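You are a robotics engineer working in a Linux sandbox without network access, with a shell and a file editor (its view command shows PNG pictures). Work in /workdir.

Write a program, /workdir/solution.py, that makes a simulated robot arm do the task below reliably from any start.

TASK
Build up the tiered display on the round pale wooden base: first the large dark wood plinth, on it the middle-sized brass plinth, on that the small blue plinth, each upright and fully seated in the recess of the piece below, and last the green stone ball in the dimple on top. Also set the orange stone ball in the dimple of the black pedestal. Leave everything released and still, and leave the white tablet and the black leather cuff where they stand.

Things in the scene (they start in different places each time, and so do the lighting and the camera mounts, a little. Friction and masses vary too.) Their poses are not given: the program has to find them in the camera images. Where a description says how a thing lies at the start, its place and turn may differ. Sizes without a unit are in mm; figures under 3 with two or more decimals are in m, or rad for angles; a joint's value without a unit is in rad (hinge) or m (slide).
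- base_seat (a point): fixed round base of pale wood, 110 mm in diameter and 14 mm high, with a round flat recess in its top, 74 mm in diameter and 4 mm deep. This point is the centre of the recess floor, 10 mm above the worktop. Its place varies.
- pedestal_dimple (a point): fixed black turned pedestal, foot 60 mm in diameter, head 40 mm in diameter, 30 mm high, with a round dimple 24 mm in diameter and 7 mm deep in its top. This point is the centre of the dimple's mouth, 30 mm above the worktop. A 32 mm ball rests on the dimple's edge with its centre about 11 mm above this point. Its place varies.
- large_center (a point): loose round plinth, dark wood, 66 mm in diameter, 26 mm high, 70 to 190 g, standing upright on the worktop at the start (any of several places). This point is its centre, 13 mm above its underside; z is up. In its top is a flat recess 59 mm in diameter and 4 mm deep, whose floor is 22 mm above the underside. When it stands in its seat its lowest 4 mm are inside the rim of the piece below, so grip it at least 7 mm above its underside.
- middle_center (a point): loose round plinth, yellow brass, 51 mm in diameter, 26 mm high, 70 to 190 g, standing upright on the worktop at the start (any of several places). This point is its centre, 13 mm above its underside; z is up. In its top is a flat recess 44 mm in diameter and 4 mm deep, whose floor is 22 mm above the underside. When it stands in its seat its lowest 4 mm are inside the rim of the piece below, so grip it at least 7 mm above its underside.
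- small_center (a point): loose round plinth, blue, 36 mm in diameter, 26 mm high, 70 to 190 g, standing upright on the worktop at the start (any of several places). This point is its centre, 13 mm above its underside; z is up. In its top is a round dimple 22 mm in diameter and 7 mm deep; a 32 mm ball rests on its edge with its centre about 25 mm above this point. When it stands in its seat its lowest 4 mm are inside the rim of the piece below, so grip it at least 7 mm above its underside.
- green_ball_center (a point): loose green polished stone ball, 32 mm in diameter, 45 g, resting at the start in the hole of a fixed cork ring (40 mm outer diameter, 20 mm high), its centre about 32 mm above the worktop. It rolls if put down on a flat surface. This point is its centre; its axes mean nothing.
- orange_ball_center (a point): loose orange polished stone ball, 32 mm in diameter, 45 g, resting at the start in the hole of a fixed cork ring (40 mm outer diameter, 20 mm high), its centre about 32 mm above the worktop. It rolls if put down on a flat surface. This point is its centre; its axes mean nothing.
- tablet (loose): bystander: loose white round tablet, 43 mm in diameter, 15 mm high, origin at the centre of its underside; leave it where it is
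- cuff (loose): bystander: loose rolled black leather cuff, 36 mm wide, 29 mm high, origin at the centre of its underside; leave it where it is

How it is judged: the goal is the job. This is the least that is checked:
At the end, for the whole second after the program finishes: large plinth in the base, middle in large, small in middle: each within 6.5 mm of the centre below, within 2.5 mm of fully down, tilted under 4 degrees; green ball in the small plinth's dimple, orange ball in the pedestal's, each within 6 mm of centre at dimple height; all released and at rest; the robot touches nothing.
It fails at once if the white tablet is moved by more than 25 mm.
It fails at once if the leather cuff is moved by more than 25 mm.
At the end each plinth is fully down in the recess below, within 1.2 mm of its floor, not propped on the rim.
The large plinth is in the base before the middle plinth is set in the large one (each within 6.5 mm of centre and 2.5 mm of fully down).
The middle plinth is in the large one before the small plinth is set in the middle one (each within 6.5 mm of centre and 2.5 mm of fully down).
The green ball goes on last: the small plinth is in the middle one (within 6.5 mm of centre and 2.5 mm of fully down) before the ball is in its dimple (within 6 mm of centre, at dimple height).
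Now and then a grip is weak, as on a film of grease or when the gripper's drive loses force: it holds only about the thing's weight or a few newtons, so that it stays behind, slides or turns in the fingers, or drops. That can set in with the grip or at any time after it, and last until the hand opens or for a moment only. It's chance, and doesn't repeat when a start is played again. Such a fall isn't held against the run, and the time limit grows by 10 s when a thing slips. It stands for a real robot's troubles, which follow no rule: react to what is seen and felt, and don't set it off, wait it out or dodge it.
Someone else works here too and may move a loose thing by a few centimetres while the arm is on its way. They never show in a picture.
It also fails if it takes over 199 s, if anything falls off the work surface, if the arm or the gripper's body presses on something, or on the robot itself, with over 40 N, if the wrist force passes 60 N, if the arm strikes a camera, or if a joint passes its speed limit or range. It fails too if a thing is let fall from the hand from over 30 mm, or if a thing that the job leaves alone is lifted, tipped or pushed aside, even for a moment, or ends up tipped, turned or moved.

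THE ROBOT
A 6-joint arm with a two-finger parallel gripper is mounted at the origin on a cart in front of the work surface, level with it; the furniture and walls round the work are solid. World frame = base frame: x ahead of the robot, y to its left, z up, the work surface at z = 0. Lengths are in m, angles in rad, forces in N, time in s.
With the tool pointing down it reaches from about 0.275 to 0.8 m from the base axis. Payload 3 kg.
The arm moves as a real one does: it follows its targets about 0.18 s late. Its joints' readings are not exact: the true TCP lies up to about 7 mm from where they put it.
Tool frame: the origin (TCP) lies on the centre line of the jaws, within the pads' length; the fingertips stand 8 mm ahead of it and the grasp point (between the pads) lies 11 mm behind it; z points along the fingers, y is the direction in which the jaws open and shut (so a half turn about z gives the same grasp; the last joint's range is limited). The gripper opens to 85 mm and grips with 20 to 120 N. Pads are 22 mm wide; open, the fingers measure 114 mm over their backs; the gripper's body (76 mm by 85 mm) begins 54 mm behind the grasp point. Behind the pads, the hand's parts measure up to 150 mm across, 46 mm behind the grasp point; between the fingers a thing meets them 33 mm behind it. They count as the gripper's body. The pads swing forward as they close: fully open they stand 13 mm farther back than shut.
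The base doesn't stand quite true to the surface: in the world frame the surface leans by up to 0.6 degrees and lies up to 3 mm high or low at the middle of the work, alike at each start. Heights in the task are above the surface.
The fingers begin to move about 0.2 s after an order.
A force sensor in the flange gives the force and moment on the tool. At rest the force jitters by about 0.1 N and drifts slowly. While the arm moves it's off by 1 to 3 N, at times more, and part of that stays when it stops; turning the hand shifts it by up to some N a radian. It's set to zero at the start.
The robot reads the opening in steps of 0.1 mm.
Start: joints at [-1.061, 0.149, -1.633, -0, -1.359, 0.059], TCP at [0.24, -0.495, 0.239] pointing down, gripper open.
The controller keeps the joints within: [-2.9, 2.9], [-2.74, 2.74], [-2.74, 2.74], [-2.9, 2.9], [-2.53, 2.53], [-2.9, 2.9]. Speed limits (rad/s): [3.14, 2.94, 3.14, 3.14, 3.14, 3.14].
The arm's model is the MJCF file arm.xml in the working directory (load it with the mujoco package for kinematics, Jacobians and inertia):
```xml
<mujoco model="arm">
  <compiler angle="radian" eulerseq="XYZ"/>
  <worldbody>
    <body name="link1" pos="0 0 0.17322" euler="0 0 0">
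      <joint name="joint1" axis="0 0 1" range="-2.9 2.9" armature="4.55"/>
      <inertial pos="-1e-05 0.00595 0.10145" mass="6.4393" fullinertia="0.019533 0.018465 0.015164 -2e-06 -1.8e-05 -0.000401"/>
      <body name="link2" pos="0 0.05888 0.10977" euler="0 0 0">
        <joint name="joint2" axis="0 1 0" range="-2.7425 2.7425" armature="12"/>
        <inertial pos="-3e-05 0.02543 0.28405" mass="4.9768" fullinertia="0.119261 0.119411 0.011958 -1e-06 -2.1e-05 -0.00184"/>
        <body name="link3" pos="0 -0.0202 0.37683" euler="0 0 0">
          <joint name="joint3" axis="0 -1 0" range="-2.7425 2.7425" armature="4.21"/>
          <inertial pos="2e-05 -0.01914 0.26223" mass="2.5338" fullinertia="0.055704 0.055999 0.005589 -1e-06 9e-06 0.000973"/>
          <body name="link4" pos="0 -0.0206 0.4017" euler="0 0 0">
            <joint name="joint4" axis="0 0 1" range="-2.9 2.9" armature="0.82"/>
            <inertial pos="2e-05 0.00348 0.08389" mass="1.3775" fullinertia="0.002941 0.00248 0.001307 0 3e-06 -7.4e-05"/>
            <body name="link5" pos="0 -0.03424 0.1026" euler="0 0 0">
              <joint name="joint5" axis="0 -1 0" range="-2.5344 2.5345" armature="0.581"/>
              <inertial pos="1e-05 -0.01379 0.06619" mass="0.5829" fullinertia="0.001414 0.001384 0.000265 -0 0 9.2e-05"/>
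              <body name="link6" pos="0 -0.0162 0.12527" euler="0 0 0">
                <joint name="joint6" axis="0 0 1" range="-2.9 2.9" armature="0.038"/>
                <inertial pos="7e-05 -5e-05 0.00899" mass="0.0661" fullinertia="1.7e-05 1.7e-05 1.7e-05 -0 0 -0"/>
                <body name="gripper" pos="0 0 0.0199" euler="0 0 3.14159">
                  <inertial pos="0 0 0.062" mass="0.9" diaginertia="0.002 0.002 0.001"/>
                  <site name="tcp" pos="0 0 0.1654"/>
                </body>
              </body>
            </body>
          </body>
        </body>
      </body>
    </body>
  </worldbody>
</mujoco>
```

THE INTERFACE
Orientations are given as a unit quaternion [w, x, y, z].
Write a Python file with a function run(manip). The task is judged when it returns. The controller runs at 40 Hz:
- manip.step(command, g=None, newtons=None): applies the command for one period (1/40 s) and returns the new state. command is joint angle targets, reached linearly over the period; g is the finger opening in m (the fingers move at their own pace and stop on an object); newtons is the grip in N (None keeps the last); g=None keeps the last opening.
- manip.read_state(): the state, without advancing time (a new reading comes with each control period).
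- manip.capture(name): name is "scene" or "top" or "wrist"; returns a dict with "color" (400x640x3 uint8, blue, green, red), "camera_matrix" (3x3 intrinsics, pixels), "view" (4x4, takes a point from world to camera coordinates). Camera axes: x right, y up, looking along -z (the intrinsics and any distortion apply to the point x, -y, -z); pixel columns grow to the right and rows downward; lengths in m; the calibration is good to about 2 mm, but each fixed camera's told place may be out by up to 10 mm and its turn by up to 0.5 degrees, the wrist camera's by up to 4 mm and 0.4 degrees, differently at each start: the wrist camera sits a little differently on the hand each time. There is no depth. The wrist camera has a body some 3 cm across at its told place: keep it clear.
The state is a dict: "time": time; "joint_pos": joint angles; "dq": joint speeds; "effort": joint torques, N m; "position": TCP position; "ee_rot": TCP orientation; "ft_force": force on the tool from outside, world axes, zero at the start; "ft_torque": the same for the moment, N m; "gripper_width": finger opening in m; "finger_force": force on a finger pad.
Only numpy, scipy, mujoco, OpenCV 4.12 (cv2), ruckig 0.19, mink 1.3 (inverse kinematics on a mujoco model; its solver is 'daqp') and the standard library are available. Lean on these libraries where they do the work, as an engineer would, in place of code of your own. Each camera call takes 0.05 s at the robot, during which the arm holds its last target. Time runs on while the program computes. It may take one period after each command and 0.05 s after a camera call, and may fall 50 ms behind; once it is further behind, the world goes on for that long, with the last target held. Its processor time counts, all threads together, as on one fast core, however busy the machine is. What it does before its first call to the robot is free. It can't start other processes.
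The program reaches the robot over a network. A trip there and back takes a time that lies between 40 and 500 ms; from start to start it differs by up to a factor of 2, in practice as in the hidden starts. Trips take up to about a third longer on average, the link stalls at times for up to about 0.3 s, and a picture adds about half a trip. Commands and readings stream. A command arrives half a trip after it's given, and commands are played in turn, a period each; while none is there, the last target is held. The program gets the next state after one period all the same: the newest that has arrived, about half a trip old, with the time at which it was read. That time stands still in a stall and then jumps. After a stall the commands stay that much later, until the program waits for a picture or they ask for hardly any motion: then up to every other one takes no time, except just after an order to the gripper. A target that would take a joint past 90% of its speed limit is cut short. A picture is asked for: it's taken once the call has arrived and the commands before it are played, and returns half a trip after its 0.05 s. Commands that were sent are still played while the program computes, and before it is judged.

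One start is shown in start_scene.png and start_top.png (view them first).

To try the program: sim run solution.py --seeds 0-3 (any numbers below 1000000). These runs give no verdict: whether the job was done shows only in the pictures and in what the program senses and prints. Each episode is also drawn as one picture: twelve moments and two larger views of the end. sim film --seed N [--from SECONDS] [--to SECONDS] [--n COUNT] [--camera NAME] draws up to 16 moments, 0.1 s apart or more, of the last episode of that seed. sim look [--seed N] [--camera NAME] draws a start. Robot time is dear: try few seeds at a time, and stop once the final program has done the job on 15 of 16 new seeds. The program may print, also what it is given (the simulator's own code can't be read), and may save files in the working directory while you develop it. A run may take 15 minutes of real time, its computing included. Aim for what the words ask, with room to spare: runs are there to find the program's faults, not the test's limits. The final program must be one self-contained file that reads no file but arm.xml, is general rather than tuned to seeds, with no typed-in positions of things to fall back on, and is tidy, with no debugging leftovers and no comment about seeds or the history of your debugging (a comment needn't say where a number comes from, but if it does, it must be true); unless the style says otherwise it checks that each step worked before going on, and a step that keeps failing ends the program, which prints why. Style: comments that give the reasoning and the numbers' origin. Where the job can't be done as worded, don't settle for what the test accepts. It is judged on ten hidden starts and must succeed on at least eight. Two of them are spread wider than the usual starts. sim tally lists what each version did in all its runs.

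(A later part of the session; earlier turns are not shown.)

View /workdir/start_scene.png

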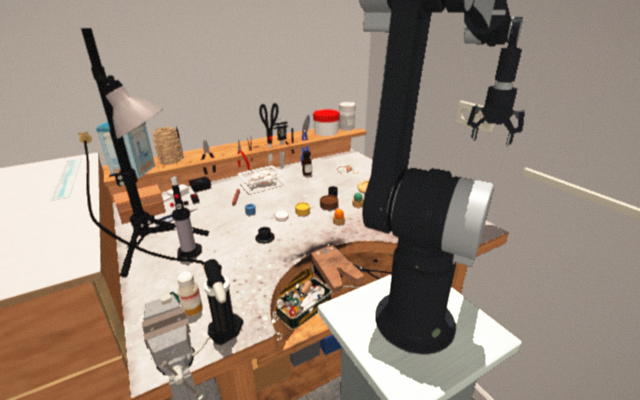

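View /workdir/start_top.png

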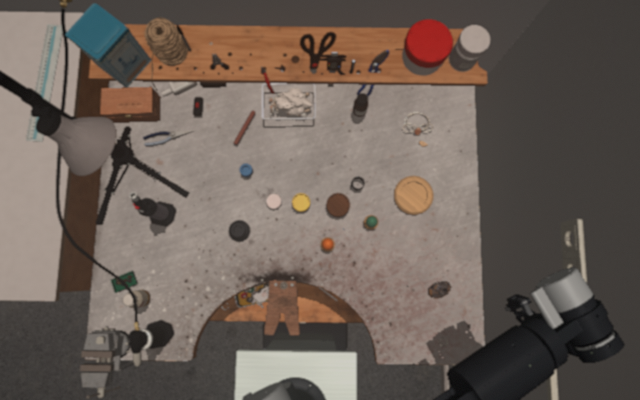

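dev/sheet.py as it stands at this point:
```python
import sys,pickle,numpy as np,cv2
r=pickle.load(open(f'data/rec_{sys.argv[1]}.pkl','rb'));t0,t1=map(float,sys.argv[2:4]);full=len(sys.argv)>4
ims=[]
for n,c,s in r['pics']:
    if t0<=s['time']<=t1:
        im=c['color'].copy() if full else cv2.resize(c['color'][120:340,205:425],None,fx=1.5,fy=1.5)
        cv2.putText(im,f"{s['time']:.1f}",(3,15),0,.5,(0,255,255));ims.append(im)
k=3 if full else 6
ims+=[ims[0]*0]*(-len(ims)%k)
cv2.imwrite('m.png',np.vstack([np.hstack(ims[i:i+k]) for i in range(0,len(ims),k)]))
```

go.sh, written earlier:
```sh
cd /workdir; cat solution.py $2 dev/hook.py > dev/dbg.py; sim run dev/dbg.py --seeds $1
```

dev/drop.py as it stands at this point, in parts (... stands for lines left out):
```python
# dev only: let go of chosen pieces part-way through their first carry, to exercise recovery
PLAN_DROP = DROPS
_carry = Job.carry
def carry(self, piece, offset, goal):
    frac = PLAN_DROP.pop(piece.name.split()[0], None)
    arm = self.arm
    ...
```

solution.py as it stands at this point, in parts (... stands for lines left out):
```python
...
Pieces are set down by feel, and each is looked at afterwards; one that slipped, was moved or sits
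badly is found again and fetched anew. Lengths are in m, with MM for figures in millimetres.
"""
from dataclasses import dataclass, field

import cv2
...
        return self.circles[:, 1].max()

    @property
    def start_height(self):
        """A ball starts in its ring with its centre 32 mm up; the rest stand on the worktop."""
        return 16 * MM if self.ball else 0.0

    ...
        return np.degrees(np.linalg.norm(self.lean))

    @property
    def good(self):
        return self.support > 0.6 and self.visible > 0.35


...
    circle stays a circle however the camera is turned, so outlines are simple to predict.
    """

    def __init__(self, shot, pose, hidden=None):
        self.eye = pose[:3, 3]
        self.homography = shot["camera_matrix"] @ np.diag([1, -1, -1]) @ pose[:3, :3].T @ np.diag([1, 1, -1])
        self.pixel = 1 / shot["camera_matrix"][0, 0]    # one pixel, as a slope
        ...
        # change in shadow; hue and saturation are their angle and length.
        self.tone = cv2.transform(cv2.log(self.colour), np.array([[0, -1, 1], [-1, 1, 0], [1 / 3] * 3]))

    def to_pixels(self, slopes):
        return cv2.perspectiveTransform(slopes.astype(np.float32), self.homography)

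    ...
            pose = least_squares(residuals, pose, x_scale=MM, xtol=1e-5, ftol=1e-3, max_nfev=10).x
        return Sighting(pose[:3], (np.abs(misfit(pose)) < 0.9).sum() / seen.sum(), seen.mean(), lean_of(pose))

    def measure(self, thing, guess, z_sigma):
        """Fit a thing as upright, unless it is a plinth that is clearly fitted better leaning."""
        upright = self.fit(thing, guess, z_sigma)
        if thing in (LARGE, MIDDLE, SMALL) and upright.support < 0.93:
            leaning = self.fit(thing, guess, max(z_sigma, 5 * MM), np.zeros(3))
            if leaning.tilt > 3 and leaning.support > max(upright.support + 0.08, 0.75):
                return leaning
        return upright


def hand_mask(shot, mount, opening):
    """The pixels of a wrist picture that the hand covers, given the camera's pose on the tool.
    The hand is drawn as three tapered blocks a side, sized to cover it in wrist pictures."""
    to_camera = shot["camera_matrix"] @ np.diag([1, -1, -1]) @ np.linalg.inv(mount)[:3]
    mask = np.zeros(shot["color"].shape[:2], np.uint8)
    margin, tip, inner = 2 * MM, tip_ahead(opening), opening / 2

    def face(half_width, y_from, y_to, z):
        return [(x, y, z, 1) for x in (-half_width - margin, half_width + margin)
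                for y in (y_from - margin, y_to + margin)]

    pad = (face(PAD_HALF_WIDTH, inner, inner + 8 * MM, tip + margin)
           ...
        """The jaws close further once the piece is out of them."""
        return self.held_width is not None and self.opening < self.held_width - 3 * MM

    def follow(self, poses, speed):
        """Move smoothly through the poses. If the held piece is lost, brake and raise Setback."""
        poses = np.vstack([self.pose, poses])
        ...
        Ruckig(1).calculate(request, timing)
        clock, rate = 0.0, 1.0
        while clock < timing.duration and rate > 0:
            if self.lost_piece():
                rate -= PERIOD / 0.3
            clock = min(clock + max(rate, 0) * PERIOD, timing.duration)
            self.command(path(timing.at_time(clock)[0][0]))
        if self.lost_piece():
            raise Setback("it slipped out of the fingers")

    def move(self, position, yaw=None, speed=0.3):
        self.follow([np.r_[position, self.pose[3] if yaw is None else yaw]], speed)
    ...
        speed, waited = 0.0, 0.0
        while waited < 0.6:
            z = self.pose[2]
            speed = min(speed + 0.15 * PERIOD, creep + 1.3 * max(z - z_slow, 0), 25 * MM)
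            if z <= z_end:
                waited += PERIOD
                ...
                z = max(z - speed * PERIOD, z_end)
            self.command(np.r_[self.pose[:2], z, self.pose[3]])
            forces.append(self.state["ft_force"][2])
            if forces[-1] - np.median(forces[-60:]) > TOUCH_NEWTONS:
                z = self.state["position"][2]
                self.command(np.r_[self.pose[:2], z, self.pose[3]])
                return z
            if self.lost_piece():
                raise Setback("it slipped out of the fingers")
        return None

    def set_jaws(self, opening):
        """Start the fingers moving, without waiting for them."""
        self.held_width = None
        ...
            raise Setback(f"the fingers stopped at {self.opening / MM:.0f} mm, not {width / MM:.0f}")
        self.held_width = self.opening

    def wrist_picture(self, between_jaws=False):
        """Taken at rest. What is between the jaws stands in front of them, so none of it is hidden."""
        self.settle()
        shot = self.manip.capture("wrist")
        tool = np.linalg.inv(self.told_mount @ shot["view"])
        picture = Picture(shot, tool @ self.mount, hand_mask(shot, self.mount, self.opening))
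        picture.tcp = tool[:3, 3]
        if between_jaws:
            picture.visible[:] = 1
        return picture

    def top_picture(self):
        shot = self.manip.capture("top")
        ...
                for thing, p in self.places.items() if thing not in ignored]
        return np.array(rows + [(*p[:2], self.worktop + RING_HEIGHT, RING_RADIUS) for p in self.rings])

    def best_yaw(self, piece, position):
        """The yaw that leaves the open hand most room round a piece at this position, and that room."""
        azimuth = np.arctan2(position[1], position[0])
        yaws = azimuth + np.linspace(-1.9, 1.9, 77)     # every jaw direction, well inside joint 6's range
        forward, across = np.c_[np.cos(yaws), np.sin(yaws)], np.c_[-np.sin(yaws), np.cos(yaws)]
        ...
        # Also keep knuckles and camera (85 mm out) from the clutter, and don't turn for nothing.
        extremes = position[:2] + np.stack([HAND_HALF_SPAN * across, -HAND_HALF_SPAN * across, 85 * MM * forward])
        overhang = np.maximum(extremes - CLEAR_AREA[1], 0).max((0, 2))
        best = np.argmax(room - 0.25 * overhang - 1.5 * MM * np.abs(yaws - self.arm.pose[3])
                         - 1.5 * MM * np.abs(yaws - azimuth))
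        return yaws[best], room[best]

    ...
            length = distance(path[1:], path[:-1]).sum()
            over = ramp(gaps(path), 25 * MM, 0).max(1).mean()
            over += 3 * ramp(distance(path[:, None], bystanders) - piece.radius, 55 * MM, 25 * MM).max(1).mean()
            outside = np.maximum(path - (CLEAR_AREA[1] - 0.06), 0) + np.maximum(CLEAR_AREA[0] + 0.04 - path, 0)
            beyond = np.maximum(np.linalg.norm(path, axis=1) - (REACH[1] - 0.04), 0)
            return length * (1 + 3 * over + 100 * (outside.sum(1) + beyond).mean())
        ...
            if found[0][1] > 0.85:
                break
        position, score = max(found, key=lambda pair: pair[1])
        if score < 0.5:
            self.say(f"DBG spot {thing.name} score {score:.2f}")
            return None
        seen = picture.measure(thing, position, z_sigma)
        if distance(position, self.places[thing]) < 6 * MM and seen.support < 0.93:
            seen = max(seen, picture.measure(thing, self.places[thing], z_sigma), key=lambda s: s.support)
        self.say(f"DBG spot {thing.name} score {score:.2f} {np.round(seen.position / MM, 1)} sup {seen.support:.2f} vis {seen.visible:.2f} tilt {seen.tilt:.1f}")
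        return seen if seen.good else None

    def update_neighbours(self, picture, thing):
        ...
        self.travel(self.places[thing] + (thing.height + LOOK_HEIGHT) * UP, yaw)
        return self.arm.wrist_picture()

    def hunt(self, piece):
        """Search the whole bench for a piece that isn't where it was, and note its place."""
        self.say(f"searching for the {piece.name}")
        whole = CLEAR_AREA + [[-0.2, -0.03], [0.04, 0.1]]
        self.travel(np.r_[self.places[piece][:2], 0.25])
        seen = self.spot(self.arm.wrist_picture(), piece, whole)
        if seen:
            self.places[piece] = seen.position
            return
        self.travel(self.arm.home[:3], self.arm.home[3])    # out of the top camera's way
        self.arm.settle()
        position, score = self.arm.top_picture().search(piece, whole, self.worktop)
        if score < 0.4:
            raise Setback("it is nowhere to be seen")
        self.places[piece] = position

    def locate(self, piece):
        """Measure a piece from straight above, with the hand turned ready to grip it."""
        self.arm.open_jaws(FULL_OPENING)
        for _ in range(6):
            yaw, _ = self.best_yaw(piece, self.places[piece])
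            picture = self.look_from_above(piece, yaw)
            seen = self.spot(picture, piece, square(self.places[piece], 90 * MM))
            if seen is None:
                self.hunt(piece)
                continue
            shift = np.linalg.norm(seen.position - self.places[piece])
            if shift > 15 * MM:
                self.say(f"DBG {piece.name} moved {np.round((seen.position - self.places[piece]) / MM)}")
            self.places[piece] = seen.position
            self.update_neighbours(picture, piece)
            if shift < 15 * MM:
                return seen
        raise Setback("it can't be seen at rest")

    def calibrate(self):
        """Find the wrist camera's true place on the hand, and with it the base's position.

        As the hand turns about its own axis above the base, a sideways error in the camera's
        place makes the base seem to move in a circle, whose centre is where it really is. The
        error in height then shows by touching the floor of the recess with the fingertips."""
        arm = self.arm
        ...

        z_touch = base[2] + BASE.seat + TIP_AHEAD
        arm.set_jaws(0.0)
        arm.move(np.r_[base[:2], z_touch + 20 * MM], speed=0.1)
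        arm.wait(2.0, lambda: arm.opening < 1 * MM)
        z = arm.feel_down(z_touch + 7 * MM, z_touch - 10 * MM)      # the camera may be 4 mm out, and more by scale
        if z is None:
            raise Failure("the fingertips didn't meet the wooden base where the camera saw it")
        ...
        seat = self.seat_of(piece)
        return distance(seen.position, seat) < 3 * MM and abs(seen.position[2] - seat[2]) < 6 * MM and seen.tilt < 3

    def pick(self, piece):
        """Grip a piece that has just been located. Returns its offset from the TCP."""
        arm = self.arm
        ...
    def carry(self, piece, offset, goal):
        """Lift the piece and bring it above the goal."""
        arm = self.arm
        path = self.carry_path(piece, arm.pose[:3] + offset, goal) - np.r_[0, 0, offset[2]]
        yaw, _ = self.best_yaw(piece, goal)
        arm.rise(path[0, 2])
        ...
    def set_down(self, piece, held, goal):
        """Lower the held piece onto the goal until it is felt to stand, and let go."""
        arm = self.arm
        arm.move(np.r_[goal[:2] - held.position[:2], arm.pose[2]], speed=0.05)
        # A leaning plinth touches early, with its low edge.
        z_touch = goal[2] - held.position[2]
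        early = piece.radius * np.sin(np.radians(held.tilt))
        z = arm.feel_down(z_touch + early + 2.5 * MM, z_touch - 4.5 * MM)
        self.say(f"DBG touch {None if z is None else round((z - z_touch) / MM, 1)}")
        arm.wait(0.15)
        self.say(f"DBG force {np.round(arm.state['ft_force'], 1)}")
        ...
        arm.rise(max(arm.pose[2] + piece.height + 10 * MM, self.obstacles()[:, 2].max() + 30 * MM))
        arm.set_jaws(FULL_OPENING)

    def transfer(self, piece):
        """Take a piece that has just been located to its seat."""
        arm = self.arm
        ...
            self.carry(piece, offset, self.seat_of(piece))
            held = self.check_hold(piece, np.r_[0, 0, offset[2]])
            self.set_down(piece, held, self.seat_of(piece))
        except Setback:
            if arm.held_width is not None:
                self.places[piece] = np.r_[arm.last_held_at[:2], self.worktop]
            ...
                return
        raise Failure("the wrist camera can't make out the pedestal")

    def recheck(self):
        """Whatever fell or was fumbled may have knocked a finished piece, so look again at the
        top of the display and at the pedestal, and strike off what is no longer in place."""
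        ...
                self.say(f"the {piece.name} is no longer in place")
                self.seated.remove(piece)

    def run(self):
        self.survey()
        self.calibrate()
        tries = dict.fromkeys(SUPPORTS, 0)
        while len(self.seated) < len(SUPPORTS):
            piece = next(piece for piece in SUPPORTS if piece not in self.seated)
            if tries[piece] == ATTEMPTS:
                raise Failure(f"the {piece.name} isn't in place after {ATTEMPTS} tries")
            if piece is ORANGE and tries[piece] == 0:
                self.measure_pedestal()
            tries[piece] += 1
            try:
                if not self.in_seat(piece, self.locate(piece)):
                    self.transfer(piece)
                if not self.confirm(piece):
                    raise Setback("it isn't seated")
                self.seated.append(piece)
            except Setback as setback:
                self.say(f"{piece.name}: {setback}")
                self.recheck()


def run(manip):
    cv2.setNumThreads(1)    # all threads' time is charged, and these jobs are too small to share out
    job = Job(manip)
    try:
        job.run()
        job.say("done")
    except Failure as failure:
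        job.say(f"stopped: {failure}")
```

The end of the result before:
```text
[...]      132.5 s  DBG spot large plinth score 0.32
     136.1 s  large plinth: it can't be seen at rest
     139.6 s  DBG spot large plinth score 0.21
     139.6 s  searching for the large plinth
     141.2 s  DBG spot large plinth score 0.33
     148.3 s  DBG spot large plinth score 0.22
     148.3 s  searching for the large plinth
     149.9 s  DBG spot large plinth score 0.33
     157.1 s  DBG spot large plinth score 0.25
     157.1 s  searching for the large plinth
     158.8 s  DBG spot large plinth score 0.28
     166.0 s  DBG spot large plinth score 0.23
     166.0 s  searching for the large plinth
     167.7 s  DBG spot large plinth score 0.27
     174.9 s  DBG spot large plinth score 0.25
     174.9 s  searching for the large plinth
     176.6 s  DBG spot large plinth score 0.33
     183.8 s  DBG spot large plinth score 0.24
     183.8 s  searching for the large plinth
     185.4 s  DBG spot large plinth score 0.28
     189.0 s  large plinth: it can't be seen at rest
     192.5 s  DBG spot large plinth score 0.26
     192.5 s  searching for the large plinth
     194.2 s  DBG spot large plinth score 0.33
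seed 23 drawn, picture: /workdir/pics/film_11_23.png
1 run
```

```bash
cd /workdir; set -- $(ls -t data); mv data/$1 data/rec_d23.pkl; mv data/$2 data/rec_d6.pkl; python dev/sheet.py d6 50 57; cp m.png a.png; python dev/sheet.py d23 79 87; python -c "
import cv2,numpy as np
cv2.imwrite('m.png',np.vstack([cv2.imread('a.png'),cv2.imread('m.png')])[:,:1320])"
```

View /workdir/m.png

```text
Traceback (most recent call last):
  File "/workdir/dev/sheet.py", line 9, in <module>
    ims+=[ims[0]*0]*(-len(ims)%k)
          ~~~^^^
IndexError: list index out of range
Traceback (most recent call last):
  File "<string>", line 3, in <module>
    cv2.imwrite('m.png',np.vstack([cv2.imread('a.png'),cv2.imread('m.png')])[:,:1320])
                        ~~~~~~~~~^^^^^^^^^^^^^^^^^^^^^^^^^^^^^^^^^^^^^^^^^^^
ValueError: all the input array dimensions except for the concatenation axis must match exactly, but along dimension 1, the array at index 0 has size 1920 and the array at index 1 has size 1980
```

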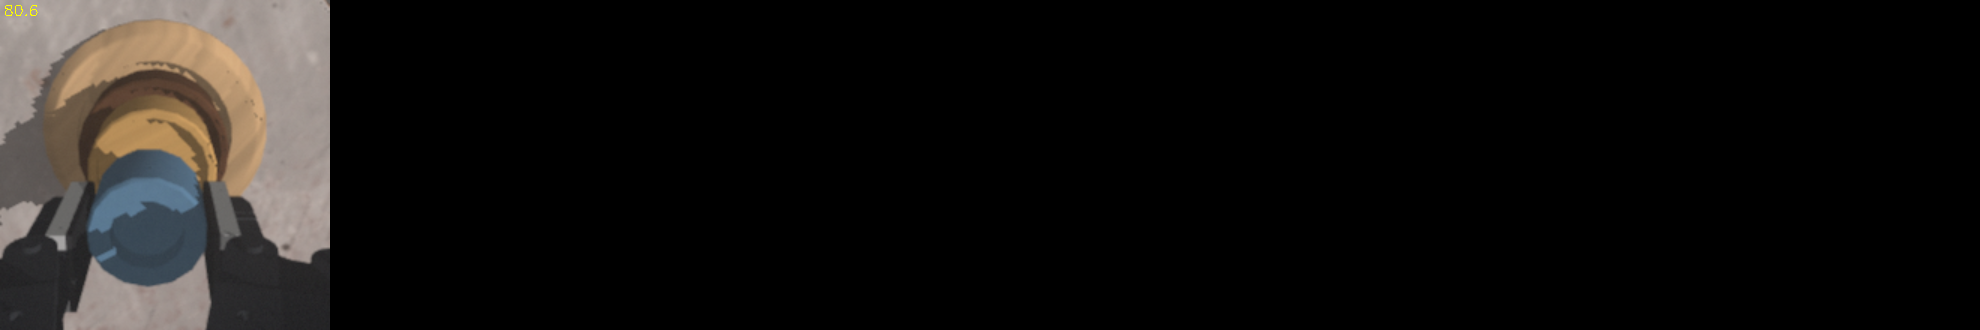

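```bash
cd /workdir; sim film --seed 6 --from 50 --to 57 --n 8 --camera wrist; sim film --seed 23 --from 79.4 --to 86.4 --n 8 --camera wrist; ls data
```

```text
picture: /workdir/pics/part_0_6.png
picture: /workdir/pics/part_1_23.png
p1.pkl
p2.pkl
rec_d23.pkl
rec_d6.pkl
rec_s6.pkl
tops.pkl
```

View /workdir/pics/part_0_6.png

View /workdir/pics/part_1_23.png

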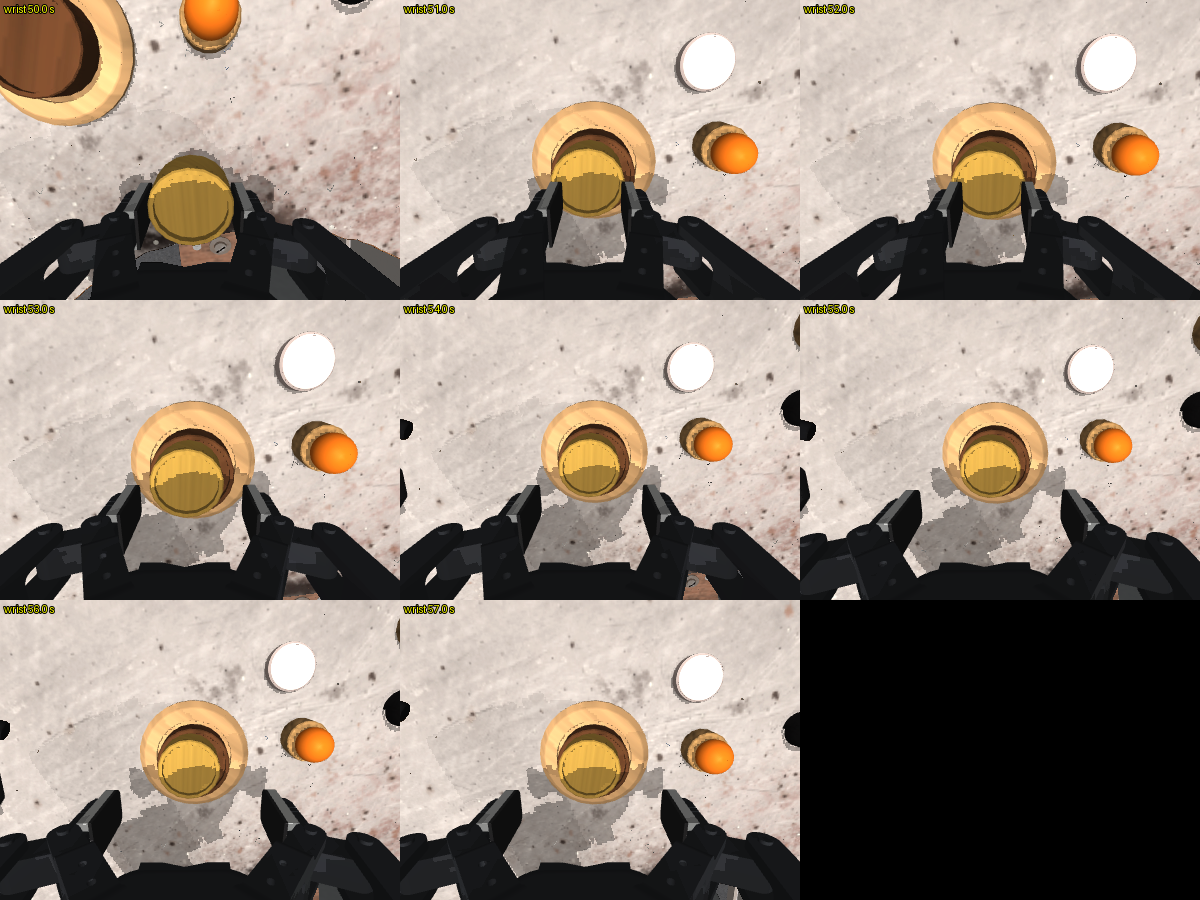

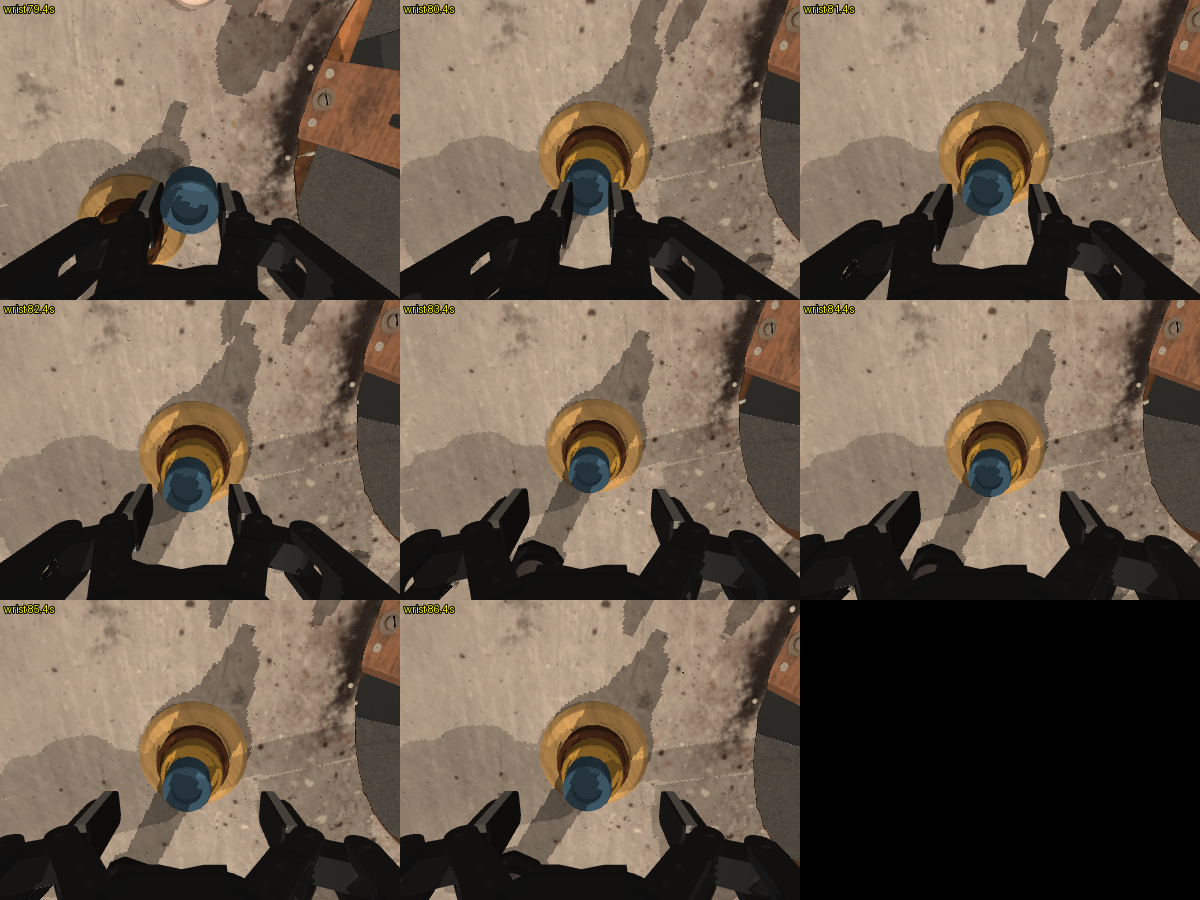

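```bash
cd /workdir; python - <<'E'
exec(open('dev/ed.py').read())
# --- sighting helpers
rep('''    @property
    def good(self):''','''    @property
    def downhill(self):
        """The level direction in which it leans."""
        return np.cross(self.lean, UP) / max(np.linalg.norm(self.lean), 1e-9)

    @property
    def good(self):''')
rep('''    @property
    def start_height''','''    @property
    def plinth(self):
        return self in SUPPORTS and not self.ball

    @property
    def start_height''')
between("    def measure(self, thing","def hand_mask",'''    def measure(self, thing, guess, z_sigma):
        """Fit a thing as upright, unless it is a plinth that is clearly fitted better leaning."""
        upright = self.fit(thing, guess, z_sigma)
        if not thing.plinth or upright.support > 0.93:
            return upright
        leaning = self.fit(thing, guess, max(z_sigma, 5 * MM), np.zeros(3))
        if max(upright.support, leaning.support) < 0.8:     # perhaps it leans too far to fit from upright
            leaning = max((self.fit(thing, guess, 10 * MM, angle * np.r_[axis, 0])
                           for angle in (0.4, 0.9) for axis in directions(6)), key=lambda seen: seen.support)
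        better = leaning.tilt > 3 and leaning.support > max(upright.support + 0.08, 0.8)
        return leaning if better else upright

    def hide(self, thing, position):
        """Mark what an upright thing covers, with 3 mm to spare, as not visible."""
        points = np.concatenate([np.c_[(r + 3 * MM) * directions(24), np.full(24, z)] for r, z in thing.circles])
        pixels = self.to_pixels(self.to_slopes(position + points)[None])
        cv2.fillConvexPoly(self.visible, cv2.convexHull(np.int32(pixels)), 0)


''')
rep('''    def wrist_picture(self, between_jaws=False):
        """Taken at rest. What is between the jaws stands in front of them, so none of it is hidden."""
''','''    def wrist_picture(self):
        """Taken at rest; it also tells where the TCP was."""
''')
rep('''        picture = Picture(shot, tool @ self.mount, hand_mask(shot, self.mount, self.opening))
        picture.tcp = tool[:3, 3]
        if between_jaws:
            picture.visible[:] = 1
        return picture
''','''        return Picture(shot, tool @ self.mount, hand_mask(shot, self.mount, self.opening), tool[:3, 3])
''')
rep('''    def __init__(self, shot, pose, hidden=None):
''','''    def __init__(self, shot, pose, hidden=None, tcp=None):
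        self.tcp = tcp
''')
rep('''    def to_pixels(self''','''    def between_jaws(self):
        """The picture for a thing between the jaws: it is in front of them, so nothing hides it."""
        picture = copy.copy(self)
        picture.visible = np.ones_like(self.visible)
        return picture

    def to_pixels(self''')
rep("from dataclasses","import copy\nfrom dataclasses")
# --- guarded descent
rep("creep + 1.3 * max(z - z_slow, 0), 25 * MM)","creep + 3 * max(z - z_slow, 0), 12 * MM)")
between("            if forces[-1] - np.median","        return None\n\n    def set_jaws",'''            if forces[-1] - np.median(forces[-60:]) > TOUCH_NEWTONS or self.lost_piece():
                z = self.state["position"][2]
                self.command(np.r_[self.pose[:2], z, self.pose[3]])     # take back what was commanded beyond it
                self.check_grip()
                return z
''')
rep('''        if self.lost_piece():
            raise Setback("it slipped out of the fingers")

    def move(''','''        self.check_grip()

    def move(''')
rep('''    def follow(self''','''    def check_grip(self):
        if self.lost_piece():
            raise Setback("it slipped out of the fingers")

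    def follow(self''')
rep("z_touch + 20 * MM], speed=0.1)","z_touch + 12 * MM], speed=0.08)")
rep("arm.feel_down(z_touch + 7 * MM, z_touch - 10 * MM)","arm.feel_down(z_touch + 6 * MM, z_touch - 10 * MM)")
# --- yaw for leaning pieces
rep('''    def best_yaw(self, piece, position):
        """The yaw that leaves the open hand most room round a piece at this position, and that room."""
''','''    def best_yaw(self, piece, position, lean=np.zeros(3)):
        """The yaw that leaves the open hand most room round a piece at this position, and that room.
        A leaning plinth is best gripped along the axis it leans about, where its sides are upright."""
''')
rep('''        best = np.argmax(room - 0.25 * overhang - 1.5 * MM * np.abs(yaws - self.arm.pose[3])
                         - 1.5 * MM * np.abs(yaws - azimuth))''','''        turn = np.abs(yaws - self.arm.pose[3]) + np.abs(yaws - azimuth)
        best = np.argmax(room + 4 * np.minimum(room, 0) - 0.25 * overhang - 1.5 * MM * turn
                         - 50 * MM * np.abs(forward @ lean[:2]))''')
rep("np.maximum(CLEAR_AREA[0] + 0.04 - path, 0)","np.maximum(CLEAR_AREA[0] + 0.07 - path, 0)")
# --- spot / hunt / locate
rep("        if score < 0.5:\n            self.say","        if score < 0.3:\n            self.say")
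rep("        return seen if seen.good else None","        # The less it looked like the thing by colour, the better its outline has to fit.\n        return seen if seen.good and score + seen.support > 1.2 else None")
between("    def hunt(self","    def calibrate(",'''    def hunt(self, piece):
        """Search the whole bench for a piece that isn't where it was, and note its place."""
        self.say(f"searching for the {piece.name}")
        whole = CLEAR_AREA + [[-0.2, -0.03], [0.04, 0.1]]
        self.travel(np.r_[self.places[piece][:2], 0.25])
        seen = self.spot(self.arm.wrist_picture(), piece, whole)
        if seen and seen.support > 0.8:
            self.places[piece] = seen.position
            return
        self.travel(self.arm.home[:3], self.arm.home[3])    # out of the top camera's way
        self.arm.settle()
        position, score = self.arm.top_picture().search(piece, whole, self.worktop)
        if score < 0.65:    # stains and clutter score up to about this
            raise Failure(f"the {piece.name} is nowhere to be seen")
        self.places[piece] = position

    def locate(self, piece):
        """Measure a piece from straight above, with the hand turned ready to grip it."""
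        self.arm.open_jaws(FULL_OPENING)
        hunted = False
        for _ in range(5):
            yaw, _ = self.best_yaw(piece, self.places[piece])
            picture = self.look_from_above(piece, yaw)
            seen = self.spot(picture, piece, square(self.places[piece], 90 * MM))
            if seen is None:
                if hunted:
                    break
                self.hunt(piece)
                hunted = True
                continue
            shift = np.linalg.norm(seen.position - self.places[piece])
            if shift > 15 * MM:
                self.say(f"DBG {piece.name} moved {np.round((seen.position - self.places[piece]) / MM)}")
            self.places[piece] = seen.position
            self.update_neighbours(picture, piece)
            if shift < 15 * MM:
                return seen
        raise Setback("it can't be seen clearly and at rest")

''')
between("    def pick(self","    def carry(",'''    def pick(self, piece, seen):
        """Grip a piece that has just been located. Returns it as a Sighting relative to the TCP."""
        arm = self.arm
        position = seen.position
        yaw, room = self.best_yaw(piece, position, seen.lean)
        self.say(f"DBG pick yaw {yaw:.2f} room {room / MM:.0f}")
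        if not REACH[0] <= np.linalg.norm(position[:2]) <= REACH[1]:
            raise Failure(f"the {piece.name} is out of reach")
        if seen.tilt > 50:
            raise Setback("it lies on its side, and can't be stood up again")
        if room < 0:
            raise Setback("there is no room for the fingers round it")
        width = 2 * piece.radius
        opening = min(width + 2 * JAW_GAP, FULL_OPENING)
        arm.set_jaws(opening)
        arm.move(np.r_[position[:2], arm.pose[2]], yaw)
        # A last look with the tips just above it, in case it has been moved in the meantime.
        top = position[2] + piece.height + piece.radius * np.linalg.norm(seen.lean)
        arm.move_to_height(top + tip_ahead(opening) + (0 if piece.ball else 4 * MM))
        again = arm.wrist_picture().between_jaws().fit(piece, position, 0.5 * MM, seen.lean if seen.tilt else None)
        self.say(f"DBG last look {np.round((again.position - position) / MM, 1)} sup {again.support:.2f}")
        if not again.good or distance(again.position, position) > 2.5 * MM:
            raise Setback("it has moved")
        z_grip = position[2] + piece.grip_height + tip_ahead(width)
        if arm.feel_down(arm.pose[2], z_grip, creep=11 * MM) is not None:
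            raise Setback("the fingers met something on the way down")
        arm.settle()
        arm.grip(width)
        self.say(f"DBG gripped {arm.opening / MM:.1f} force {arm.state['finger_force']:.1f}")
        return Sighting((position[2] - arm.state["position"][2]) * UP)

    def check_hold(self, picture, piece, held):
        """See how the piece sits in the hand now. Both Sightings are relative to the TCP."""
        picture = picture.between_jaws()
        expected = picture.tcp + held.position
        seen = picture.fit(piece, expected, 0.5 * MM)
        self.say(f"DBG hold {np.round((seen.position - expected) / MM, 1)} sup {seen.support:.2f}")
        if seen.support > 0.75 and np.linalg.norm(seen.position - expected) < 2 * MM:
            return held
        # It may have slid or turned. Try it at each depth down to the fingertips, leaning either way.
        jaw_axis = tool_rotation(self.arm.pose[3])[:, 1]
        leans = [None] if piece.ball else [None, *(angle * jaw_axis for angle in (0, -0.4, 0.4))]
        best = max((picture.fit(piece, expected - slid * UP, 5 * MM, lean)
                    for slid in np.arange(0, 13, 6) * MM for lean in leans),
                   key=lambda fit: fit.support - (0.05 if fit.tilt else 0))
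        self.say(f"DBG slid {np.round((best.position - expected) / MM, 1)} sup {best.support:.2f} tilt {best.tilt:.1f}")
        if best.support < 0.75 or best.position[2] > expected[2] + 4 * MM:      # nothing slides upward
            return held
        best.position = best.position - picture.tcp
        return best

    def check_support(self, picture, piece, held):
        """A loose support may have been jogged in its recess. Its near side shows below the held piece."""
        support = SUPPORTS[piece]
        if support.plinth:
            picture.hide(piece, picture.tcp + held.position)
            seen = picture.fit(support, self.places[support], 0.1 * MM)
            shift = distance(seen.position, self.places[support])
            self.say(f"DBG support {np.round((seen.position - self.places[support]) / MM, 1)} sup {seen.support:.2f} vis {seen.visible:.2f}")
            if seen.support > 0.85 and seen.visible > 0.25 and shift > 1.5 * MM:    # less is within this view's error
                self.places[support][:2] = seen.position[:2]

''')
rep("def carry(self, piece, offset, goal):","def carry(self, piece, offset, goal):")
rep("goal) - np.r_[0, 0, offset[2]]","goal) - offset")
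between("        arm.move(np.r_[goal[:2] - held","        self.say(f\"DBG touch",'''        # A leaning plinth lands on its low edge and tips flat about it, so aim that edge.
        cos, sin = np.cos(np.radians(held.tilt)), np.sin(np.radians(held.tilt))
        radius, half = piece.radius, piece.height / 2
        tcp = (goal - held.position + (radius * (1 - cos) + half * sin) * held.downhill
               + (radius * sin - half * (1 - cos)) * UP)
        arm.move(np.r_[tcp[:2], arm.pose[2]], speed=0.05)
        z_touch = tcp[2]
        # Heights are good to about 2 mm. With a weak grip no touch is felt; the piece just slides up.
        z = arm.feel_down(z_touch + 3 * MM, z_touch - 4 * MM)
''')
between("    def transfer(","        except Setback:",'''    def transfer(self, piece, seen):
        """Take a piece that has just been located to its seat."""
        arm = self.arm
        try:
            held = self.pick(piece, seen)
            self.carry(piece, held.position, self.seat_of(piece))
            picture = arm.wrist_picture()
            held = self.check_hold(picture, piece, held)
            self.check_support(picture, piece, held)
            self.set_down(piece, held, self.seat_of(piece))
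''')
between("    def recheck(","def run(manip)",'''    def run(self):
        self.survey()
        self.calibrate()
        tries = dict.fromkeys(SUPPORTS, 0)
        while len(self.seated) < len(SUPPORTS):
            piece = next(piece for piece in SUPPORTS if piece not in self.seated)
            if tries[piece] == ATTEMPTS:
                raise Failure(f"the {piece.name} isn't in place after {ATTEMPTS} tries")
            if piece is ORANGE and tries[piece] == 0:
                self.measure_pedestal()
            tries[piece] += 1
            try:
                seen = self.locate(piece)
                if not self.in_seat(piece, seen):
                    self.transfer(piece, seen)
                if not self.confirm(piece):
                    raise Setback("it isn't seated")
            except Setback as setback:
                self.say(f"{piece.name}: {setback}")
                continue
            self.seated.append(piece)
            # A fumbled green ball may have knocked the orange one off. The plinths need no second
            # look, as the piece on top was seen at its proper place and height.
            if piece is GREEN and tries[piece] > 1 and not self.confirm(ORANGE):
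                self.seated.remove(ORANGE)


''')
save()
E
sed "s/DROPS/dict(middle=28, orange=.5, green=.55)/" dev/drop.py > dev/d1.py; sh dev/go.sh 6 dev/d1.py | grep -v -e "DBG force" -e gripped; sed "s/DROPS/dict(large=75, small=50)/" dev/drop.py > dev/d1.py; sh dev/go.sh 23 dev/d1.py | grep -v -e "DBG force" -e gripped
```

```text
seed 6: ran (148.97 s, 0.58 s of it while the program computed)
  peaks (forces smoothed over 0.04 s; joint_speed as a share of its limit): {'wrist_N': 20.88, 'joint_speed': 0.56}
  printed:
       7.0 s  DBG cuff [([520.0, -84.0], 0.71), ([520.0, -85.0], 0.86), ([522.0, -86.0], 0.83)]
       7.0 s  DBG tablet [([575.0, 27.0], 0.95), ([577.0, 26.0], 1.0), ([578.0, 26.0], 1.0)]
       9.7 s  DBG spot wooden base score 1.00 [ 5.082e+02  1.284e+02 -5.000e-01] sup 1.00 vis 1.00 tilt 0.0
      11.6 s  DBG spot wooden base score 1.00 [506.8 127.5  -0.7] sup 1.00 vis 1.00 tilt 0.0
      13.6 s  DBG spot wooden base score 1.00 [507.1 125.9  -0.7] sup 1.00 vis 1.00 tilt 0.0
      20.0 s  wrist camera corrected by [ 1.3 -0.5  1.7] mm
      20.0 s  DBG misfit 0.02 base [508.1 127.   -2.3]
      23.4 s  DBG spot large plinth score 1.00 [699.1  50.8  -1.6] sup 1.00 vis 1.00 tilt 0.0
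      23.4 s  DBG pick yaw 0.77 room 25
      25.2 s  DBG last look [-0.2 -0.   0.4] sup 0.93
      31.5 s  DBG hold [ 0.2 -0.1  0.6] sup 0.78
      35.7 s  DBG touch -0.2
      39.2 s  DBG spot large plinth score 1.00 [508.6 127.1   7.9] sup 0.99 vis 1.00 tilt 0.0
      39.2 s  the large plinth is in place, 0.5 mm off centre
      41.9 s  DBG spot middle plinth score 1.00 [ 449.2 -143.6   -3.4] sup 1.00 vis 1.00 tilt 0.0
      41.9 s  DBG pick yaw -0.16 room 25
      43.8 s  DBG last look [-0.2 -0.   0.6] sup 0.95
      50.1 s  INJECT drop at [ 0.484  0.116  0.068 -0.155]
      51.0 s  DBG hold [1.7 0.8 0.1] sup 0.48
      51.0 s  DBG slid [-0.9  1.7 -6.9] sup 0.73 tilt 14.4
      51.0 s  DBG support [-0.2 -0.1  0. ] sup 0.95 vis 0.47
      53.6 s  middle plinth: it slipped out of the fingers
      55.1 s  DBG spot middle plinth score 1.00 [510.4 128.7  29.8] sup 0.97 vis 1.00 tilt 0.0
      55.1 s  DBG middle plinth moved [ 6.  2. 32.]
      56.3 s  DBG spot middle plinth score 1.00 [510.4 128.7  29.5] sup 0.96 vis 1.00 tilt 0.0
      57.6 s  DBG spot middle plinth score 1.00 [510.4 128.8  29.5] sup 0.96 vis 1.00 tilt 0.0
      57.6 s  the middle plinth is in place, 2.5 mm off centre
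      60.2 s  DBG spot small plinth score 1.00 [ 650.  -269.2   -2.4] sup 1.00 vis 1.00 tilt 0.0
      60.2 s  DBG pick yaw -0.39 room 25
      61.8 s  DBG last look [-0.3  0.1  0.2] sup 0.97
      69.9 s  DBG hold [-0.3  0.2  0.3] sup 0.88
      69.9 s  DBG support [-0.  -0.1  0. ] sup 0.98 vis 0.47
      73.5 s  DBG touch -0.8
      77.2 s  DBG spot small plinth score 1.00 [510.9 128.7  51.4] sup 1.00 vis 1.00 tilt 0.0
      77.2 s  the small plinth is in place, 0.5 mm off centre
      80.2 s  DBG spot pedestal score 1.00 [ 563.3 -384.7   -3.8] sup 1.00 vis 1.00 tilt 0.0
      82.8 s  DBG spot orange ball score 1.00 [506.6  18.1  10.6] sup 0.98 vis 1.00 tilt 0.0
      82.8 s  DBG pick yaw -0.56 room 25
      84.5 s  DBG last look [-0.7  0.2  0.5] sup 0.82
      91.6 s  INJECT drop at [ 0.447 -0.219  0.049 -0.584]
      94.9 s  orange ball: it slipped out of the fingers
      96.7 s  DBG spot orange ball score 1.00 [ 463.7 -244.3   -3.5] sup 1.00 vis 1.00 tilt 0.0
      96.7 s  DBG pick yaw -0.58 room 25
      98.3 s  DBG last look [-0.3  0.2  0.5] sup 1.00
     105.7 s  DBG hold [-0.5  0.3  0.5] sup 0.58
     105.7 s  DBG slid [ 0.8 -0.8  3.1] sup 1.00 tilt 0.0
     108.9 s  DBG touch 3.4
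     112.6 s  DBG spot orange ball score 1.00 [ 563.4 -385.    21.8] sup 0.99 vis 1.00 tilt 0.0
     112.6 s  the orange ball is in place, 0.3 mm off centre
     114.8 s  DBG spot green ball score 1.00 [593.5 -92.8  12.9] sup 1.00 vis 1.00 tilt 0.0
     114.8 s  DBG pick yaw -0.51 room 25
     116.6 s  DBG last look [-0.4  0.1  0.5] sup 1.00
     123.1 s  INJECT drop at [ 0.63   0.077  0.055 -0.504]
     126.0 s  green ball: it slipped out of the fingers
     128.3 s  DBG spot green ball score 1.00 [617.9  90.9  -1.7] sup 1.00 vis 1.00 tilt 0.0
     128.3 s  DBG pick yaw 0.40 room 25
     130.1 s  DBG last look [-0.3 -0.2  0.3] sup 0.99
     136.9 s  DBG hold [-0.3 -0.1  0.5] sup 0.97
     136.9 s  DBG support [-0.2 -0.3  0. ] sup 1.00 vis 0.43
     140.6 s  DBG touch -0.6
     144.3 s  DBG spot green ball score 1.00 [511.  129.2  73.3] sup 0.99 vis 1.00 tilt 0.0
     144.3 s  the green ball is in place, 0.6 mm off centre
     147.3 s  DBG spot orange ball score 1.00 [ 563.3 -385.2   21.8] sup 1.00 vis 1.00 tilt 0.0
     147.3 s  the orange ball is in place, 0.5 mm off centre
     147.3 s  done
    REC f74185
seed 6 drawn, picture: /workdir/pics/film_12_6.png
1 run
seed 23: ran (106.13 s, 2.06 s of it while the program computed)
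  peaks (forces smoothed over 0.04 s; joint_speed as a share of its limit): {'wrist_N': 13.06, 'joint_speed': 0.56}; upsets: ['large was moved 27 mm at 8.1 s']
  printed:
       6.6 s  DBG cuff [([574.0, -142.0], 0.64), ([576.0, -143.0], 0.87), ([577.0, -145.0], 0.78)]
       6.6 s  DBG tablet [([448.0, -32.0], 0.89), ([449.0, -31.0], 0.84), ([449.0, -32.0], 0.86)]
       9.3 s  DBG spot wooden base score 1.00 [ 4.688e+02  1.963e+02 -4.000e-01] sup 1.00 vis 1.00 tilt 0.0
      11.1 s  DBG spot wooden base score 1.00 [466.4 195.4  -0.5] sup 1.00 vis 1.00 tilt 0.0
      13.0 s  DBG spot wooden base score 1.00 [466.5 192.9  -0.5] sup 1.00 vis 1.00 tilt 0.0
      19.1 s  wrist camera corrected by [ 2.2 -0.2  2.1] mm
      19.1 s  DBG misfit 0.02 base [468.2 194.2  -2.6]
      22.7 s  DBG spot large plinth score 1.00 [725.5  76.6  -1.2] sup 1.00 vis 1.00 tilt 0.0
      22.7 s  DBG large plinth moved [22. 18. -1.]
      23.8 s  DBG spot large plinth score 1.00 [725.3  76.2  -1.6] sup 1.00 vis 1.00 tilt 0.0
      23.8 s  DBG pick yaw 0.85 room 25
      25.3 s  DBG last look [-0.3  0.3  0.4] sup 0.92
      30.8 s  INJECT drop at [0.528 0.151 0.043 0.512]
      33.5 s  large plinth: it slipped out of the fingers
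      35.5 s  DBG spot large plinth score 0.95 [519.7 152.1   7.7] sup 1.00 vis 1.00 tilt 0.0
      35.5 s  DBG large plinth moved [ 27. -22.  10.]
      36.6 s  DBG spot large plinth score 1.00 [518.7 152.9   8.1] sup 1.00 vis 1.00 tilt 10.2
      36.6 s  DBG pick yaw -0.66 room 25
      38.4 s  DBG last look [-0.7  0.8 -0.1] sup 1.00
      44.3 s  DBG hold [-0.   0.7  0.1] sup 0.40
      44.3 s  DBG slid [-0.   1.1 -0.6] sup 0.94 tilt 18.6
      47.7 s  DBG touch -0.1
      51.4 s  DBG spot large plinth score 1.00 [470.5 193.2   7.6] sup 0.95 vis 1.00 tilt 0.0
      51.4 s  the large plinth is in place, 2.5 mm off centre
      53.2 s  DBG spot middle plinth score 1.00 [546.2  30.3  -2.5] sup 1.00 vis 1.00 tilt 0.0
      53.2 s  DBG pick yaw -0.64 room 25
      54.9 s  DBG last look [-0.2  0.2  0.3] sup 0.98
      61.1 s  DBG hold [0.5 0.2 0.6] sup 0.91
      61.1 s  DBG support [-0.1  0.1  0. ] sup 0.98 vis 0.47
      64.5 s  DBG touch -0.5
      68.0 s  DBG spot middle plinth score 0.99 [471.2 193.3  29.5] sup 0.97 vis 1.00 tilt 0.0
      68.0 s  the middle plinth is in place, 0.7 mm off centre
      70.9 s  DBG spot small plinth score 1.00 [ 461.  -321.4   -3.3] sup 1.00 vis 1.00 tilt 0.0
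      70.9 s  DBG pick yaw -1.36 room 25
      72.8 s  DBG last look [0.  0.3 0.1] sup 0.96
      80.3 s  INJECT drop at [ 0.502  0.16   0.09  -1.314]
      81.2 s  DBG hold [ 1. -1. -0.] sup 0.36
      81.2 s  DBG slid [ 0.5 -0.9 -3. ] sup 0.53 tilt 44.3
      81.2 s  DBG support [-1.6  1.   0. ] sup 1.00 vis 0.45
      83.9 s  small plinth: it slipped out of the fingers
      86.1 s  DBG spot small plinth score 0.70 [550.3 131.5   5.3] sup 0.38 vis 1.00 tilt 0.0
      86.1 s  searching for the small plinth
      88.0 s  DBG spot small plinth score 0.71 [554.2 128.7  -8.3] sup 1.00 vis 1.00 tilt 86.9
      90.1 s  DBG spot small plinth score 0.82 [551.3 130.4  -1.1] sup 1.00 vis 1.00 tilt 89.6
      90.1 s  DBG pick yaw -0.67 room 25
      92.6 s  small plinth: it lies on its side, and can't be stood up again
      94.2 s  DBG spot small plinth score 0.80 [551.5 130.4  -1.1] sup 0.99 vis 1.00 tilt 89.9
      94.2 s  DBG pick yaw -0.67 room 25
      96.6 s  small plinth: it lies on its side, and can't be stood up again
      98.2 s  DBG spot small plinth score 0.80 [551.5 130.2  -1. ] sup 1.00 vis 1.00 tilt 89.8
      98.2 s  DBG pick yaw -0.67 room 25
     100.6 s  small plinth: it lies on its side, and can't be stood up again
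     102.2 s  DBG spot small plinth score 0.85 [551.3 130.2  -1.3] sup 1.00 vis 1.00 tilt 89.5
     102.2 s  DBG pick yaw -0.67 room 25
     104.7 s  small plinth: it lies on its side, and can't be stood up again
     104.7 s  stopped: the small plinth isn't in place after 5 tries
    REC d098dc
seed 23 drawn, picture: /workdir/pics/film_13_23.png
1 run
```

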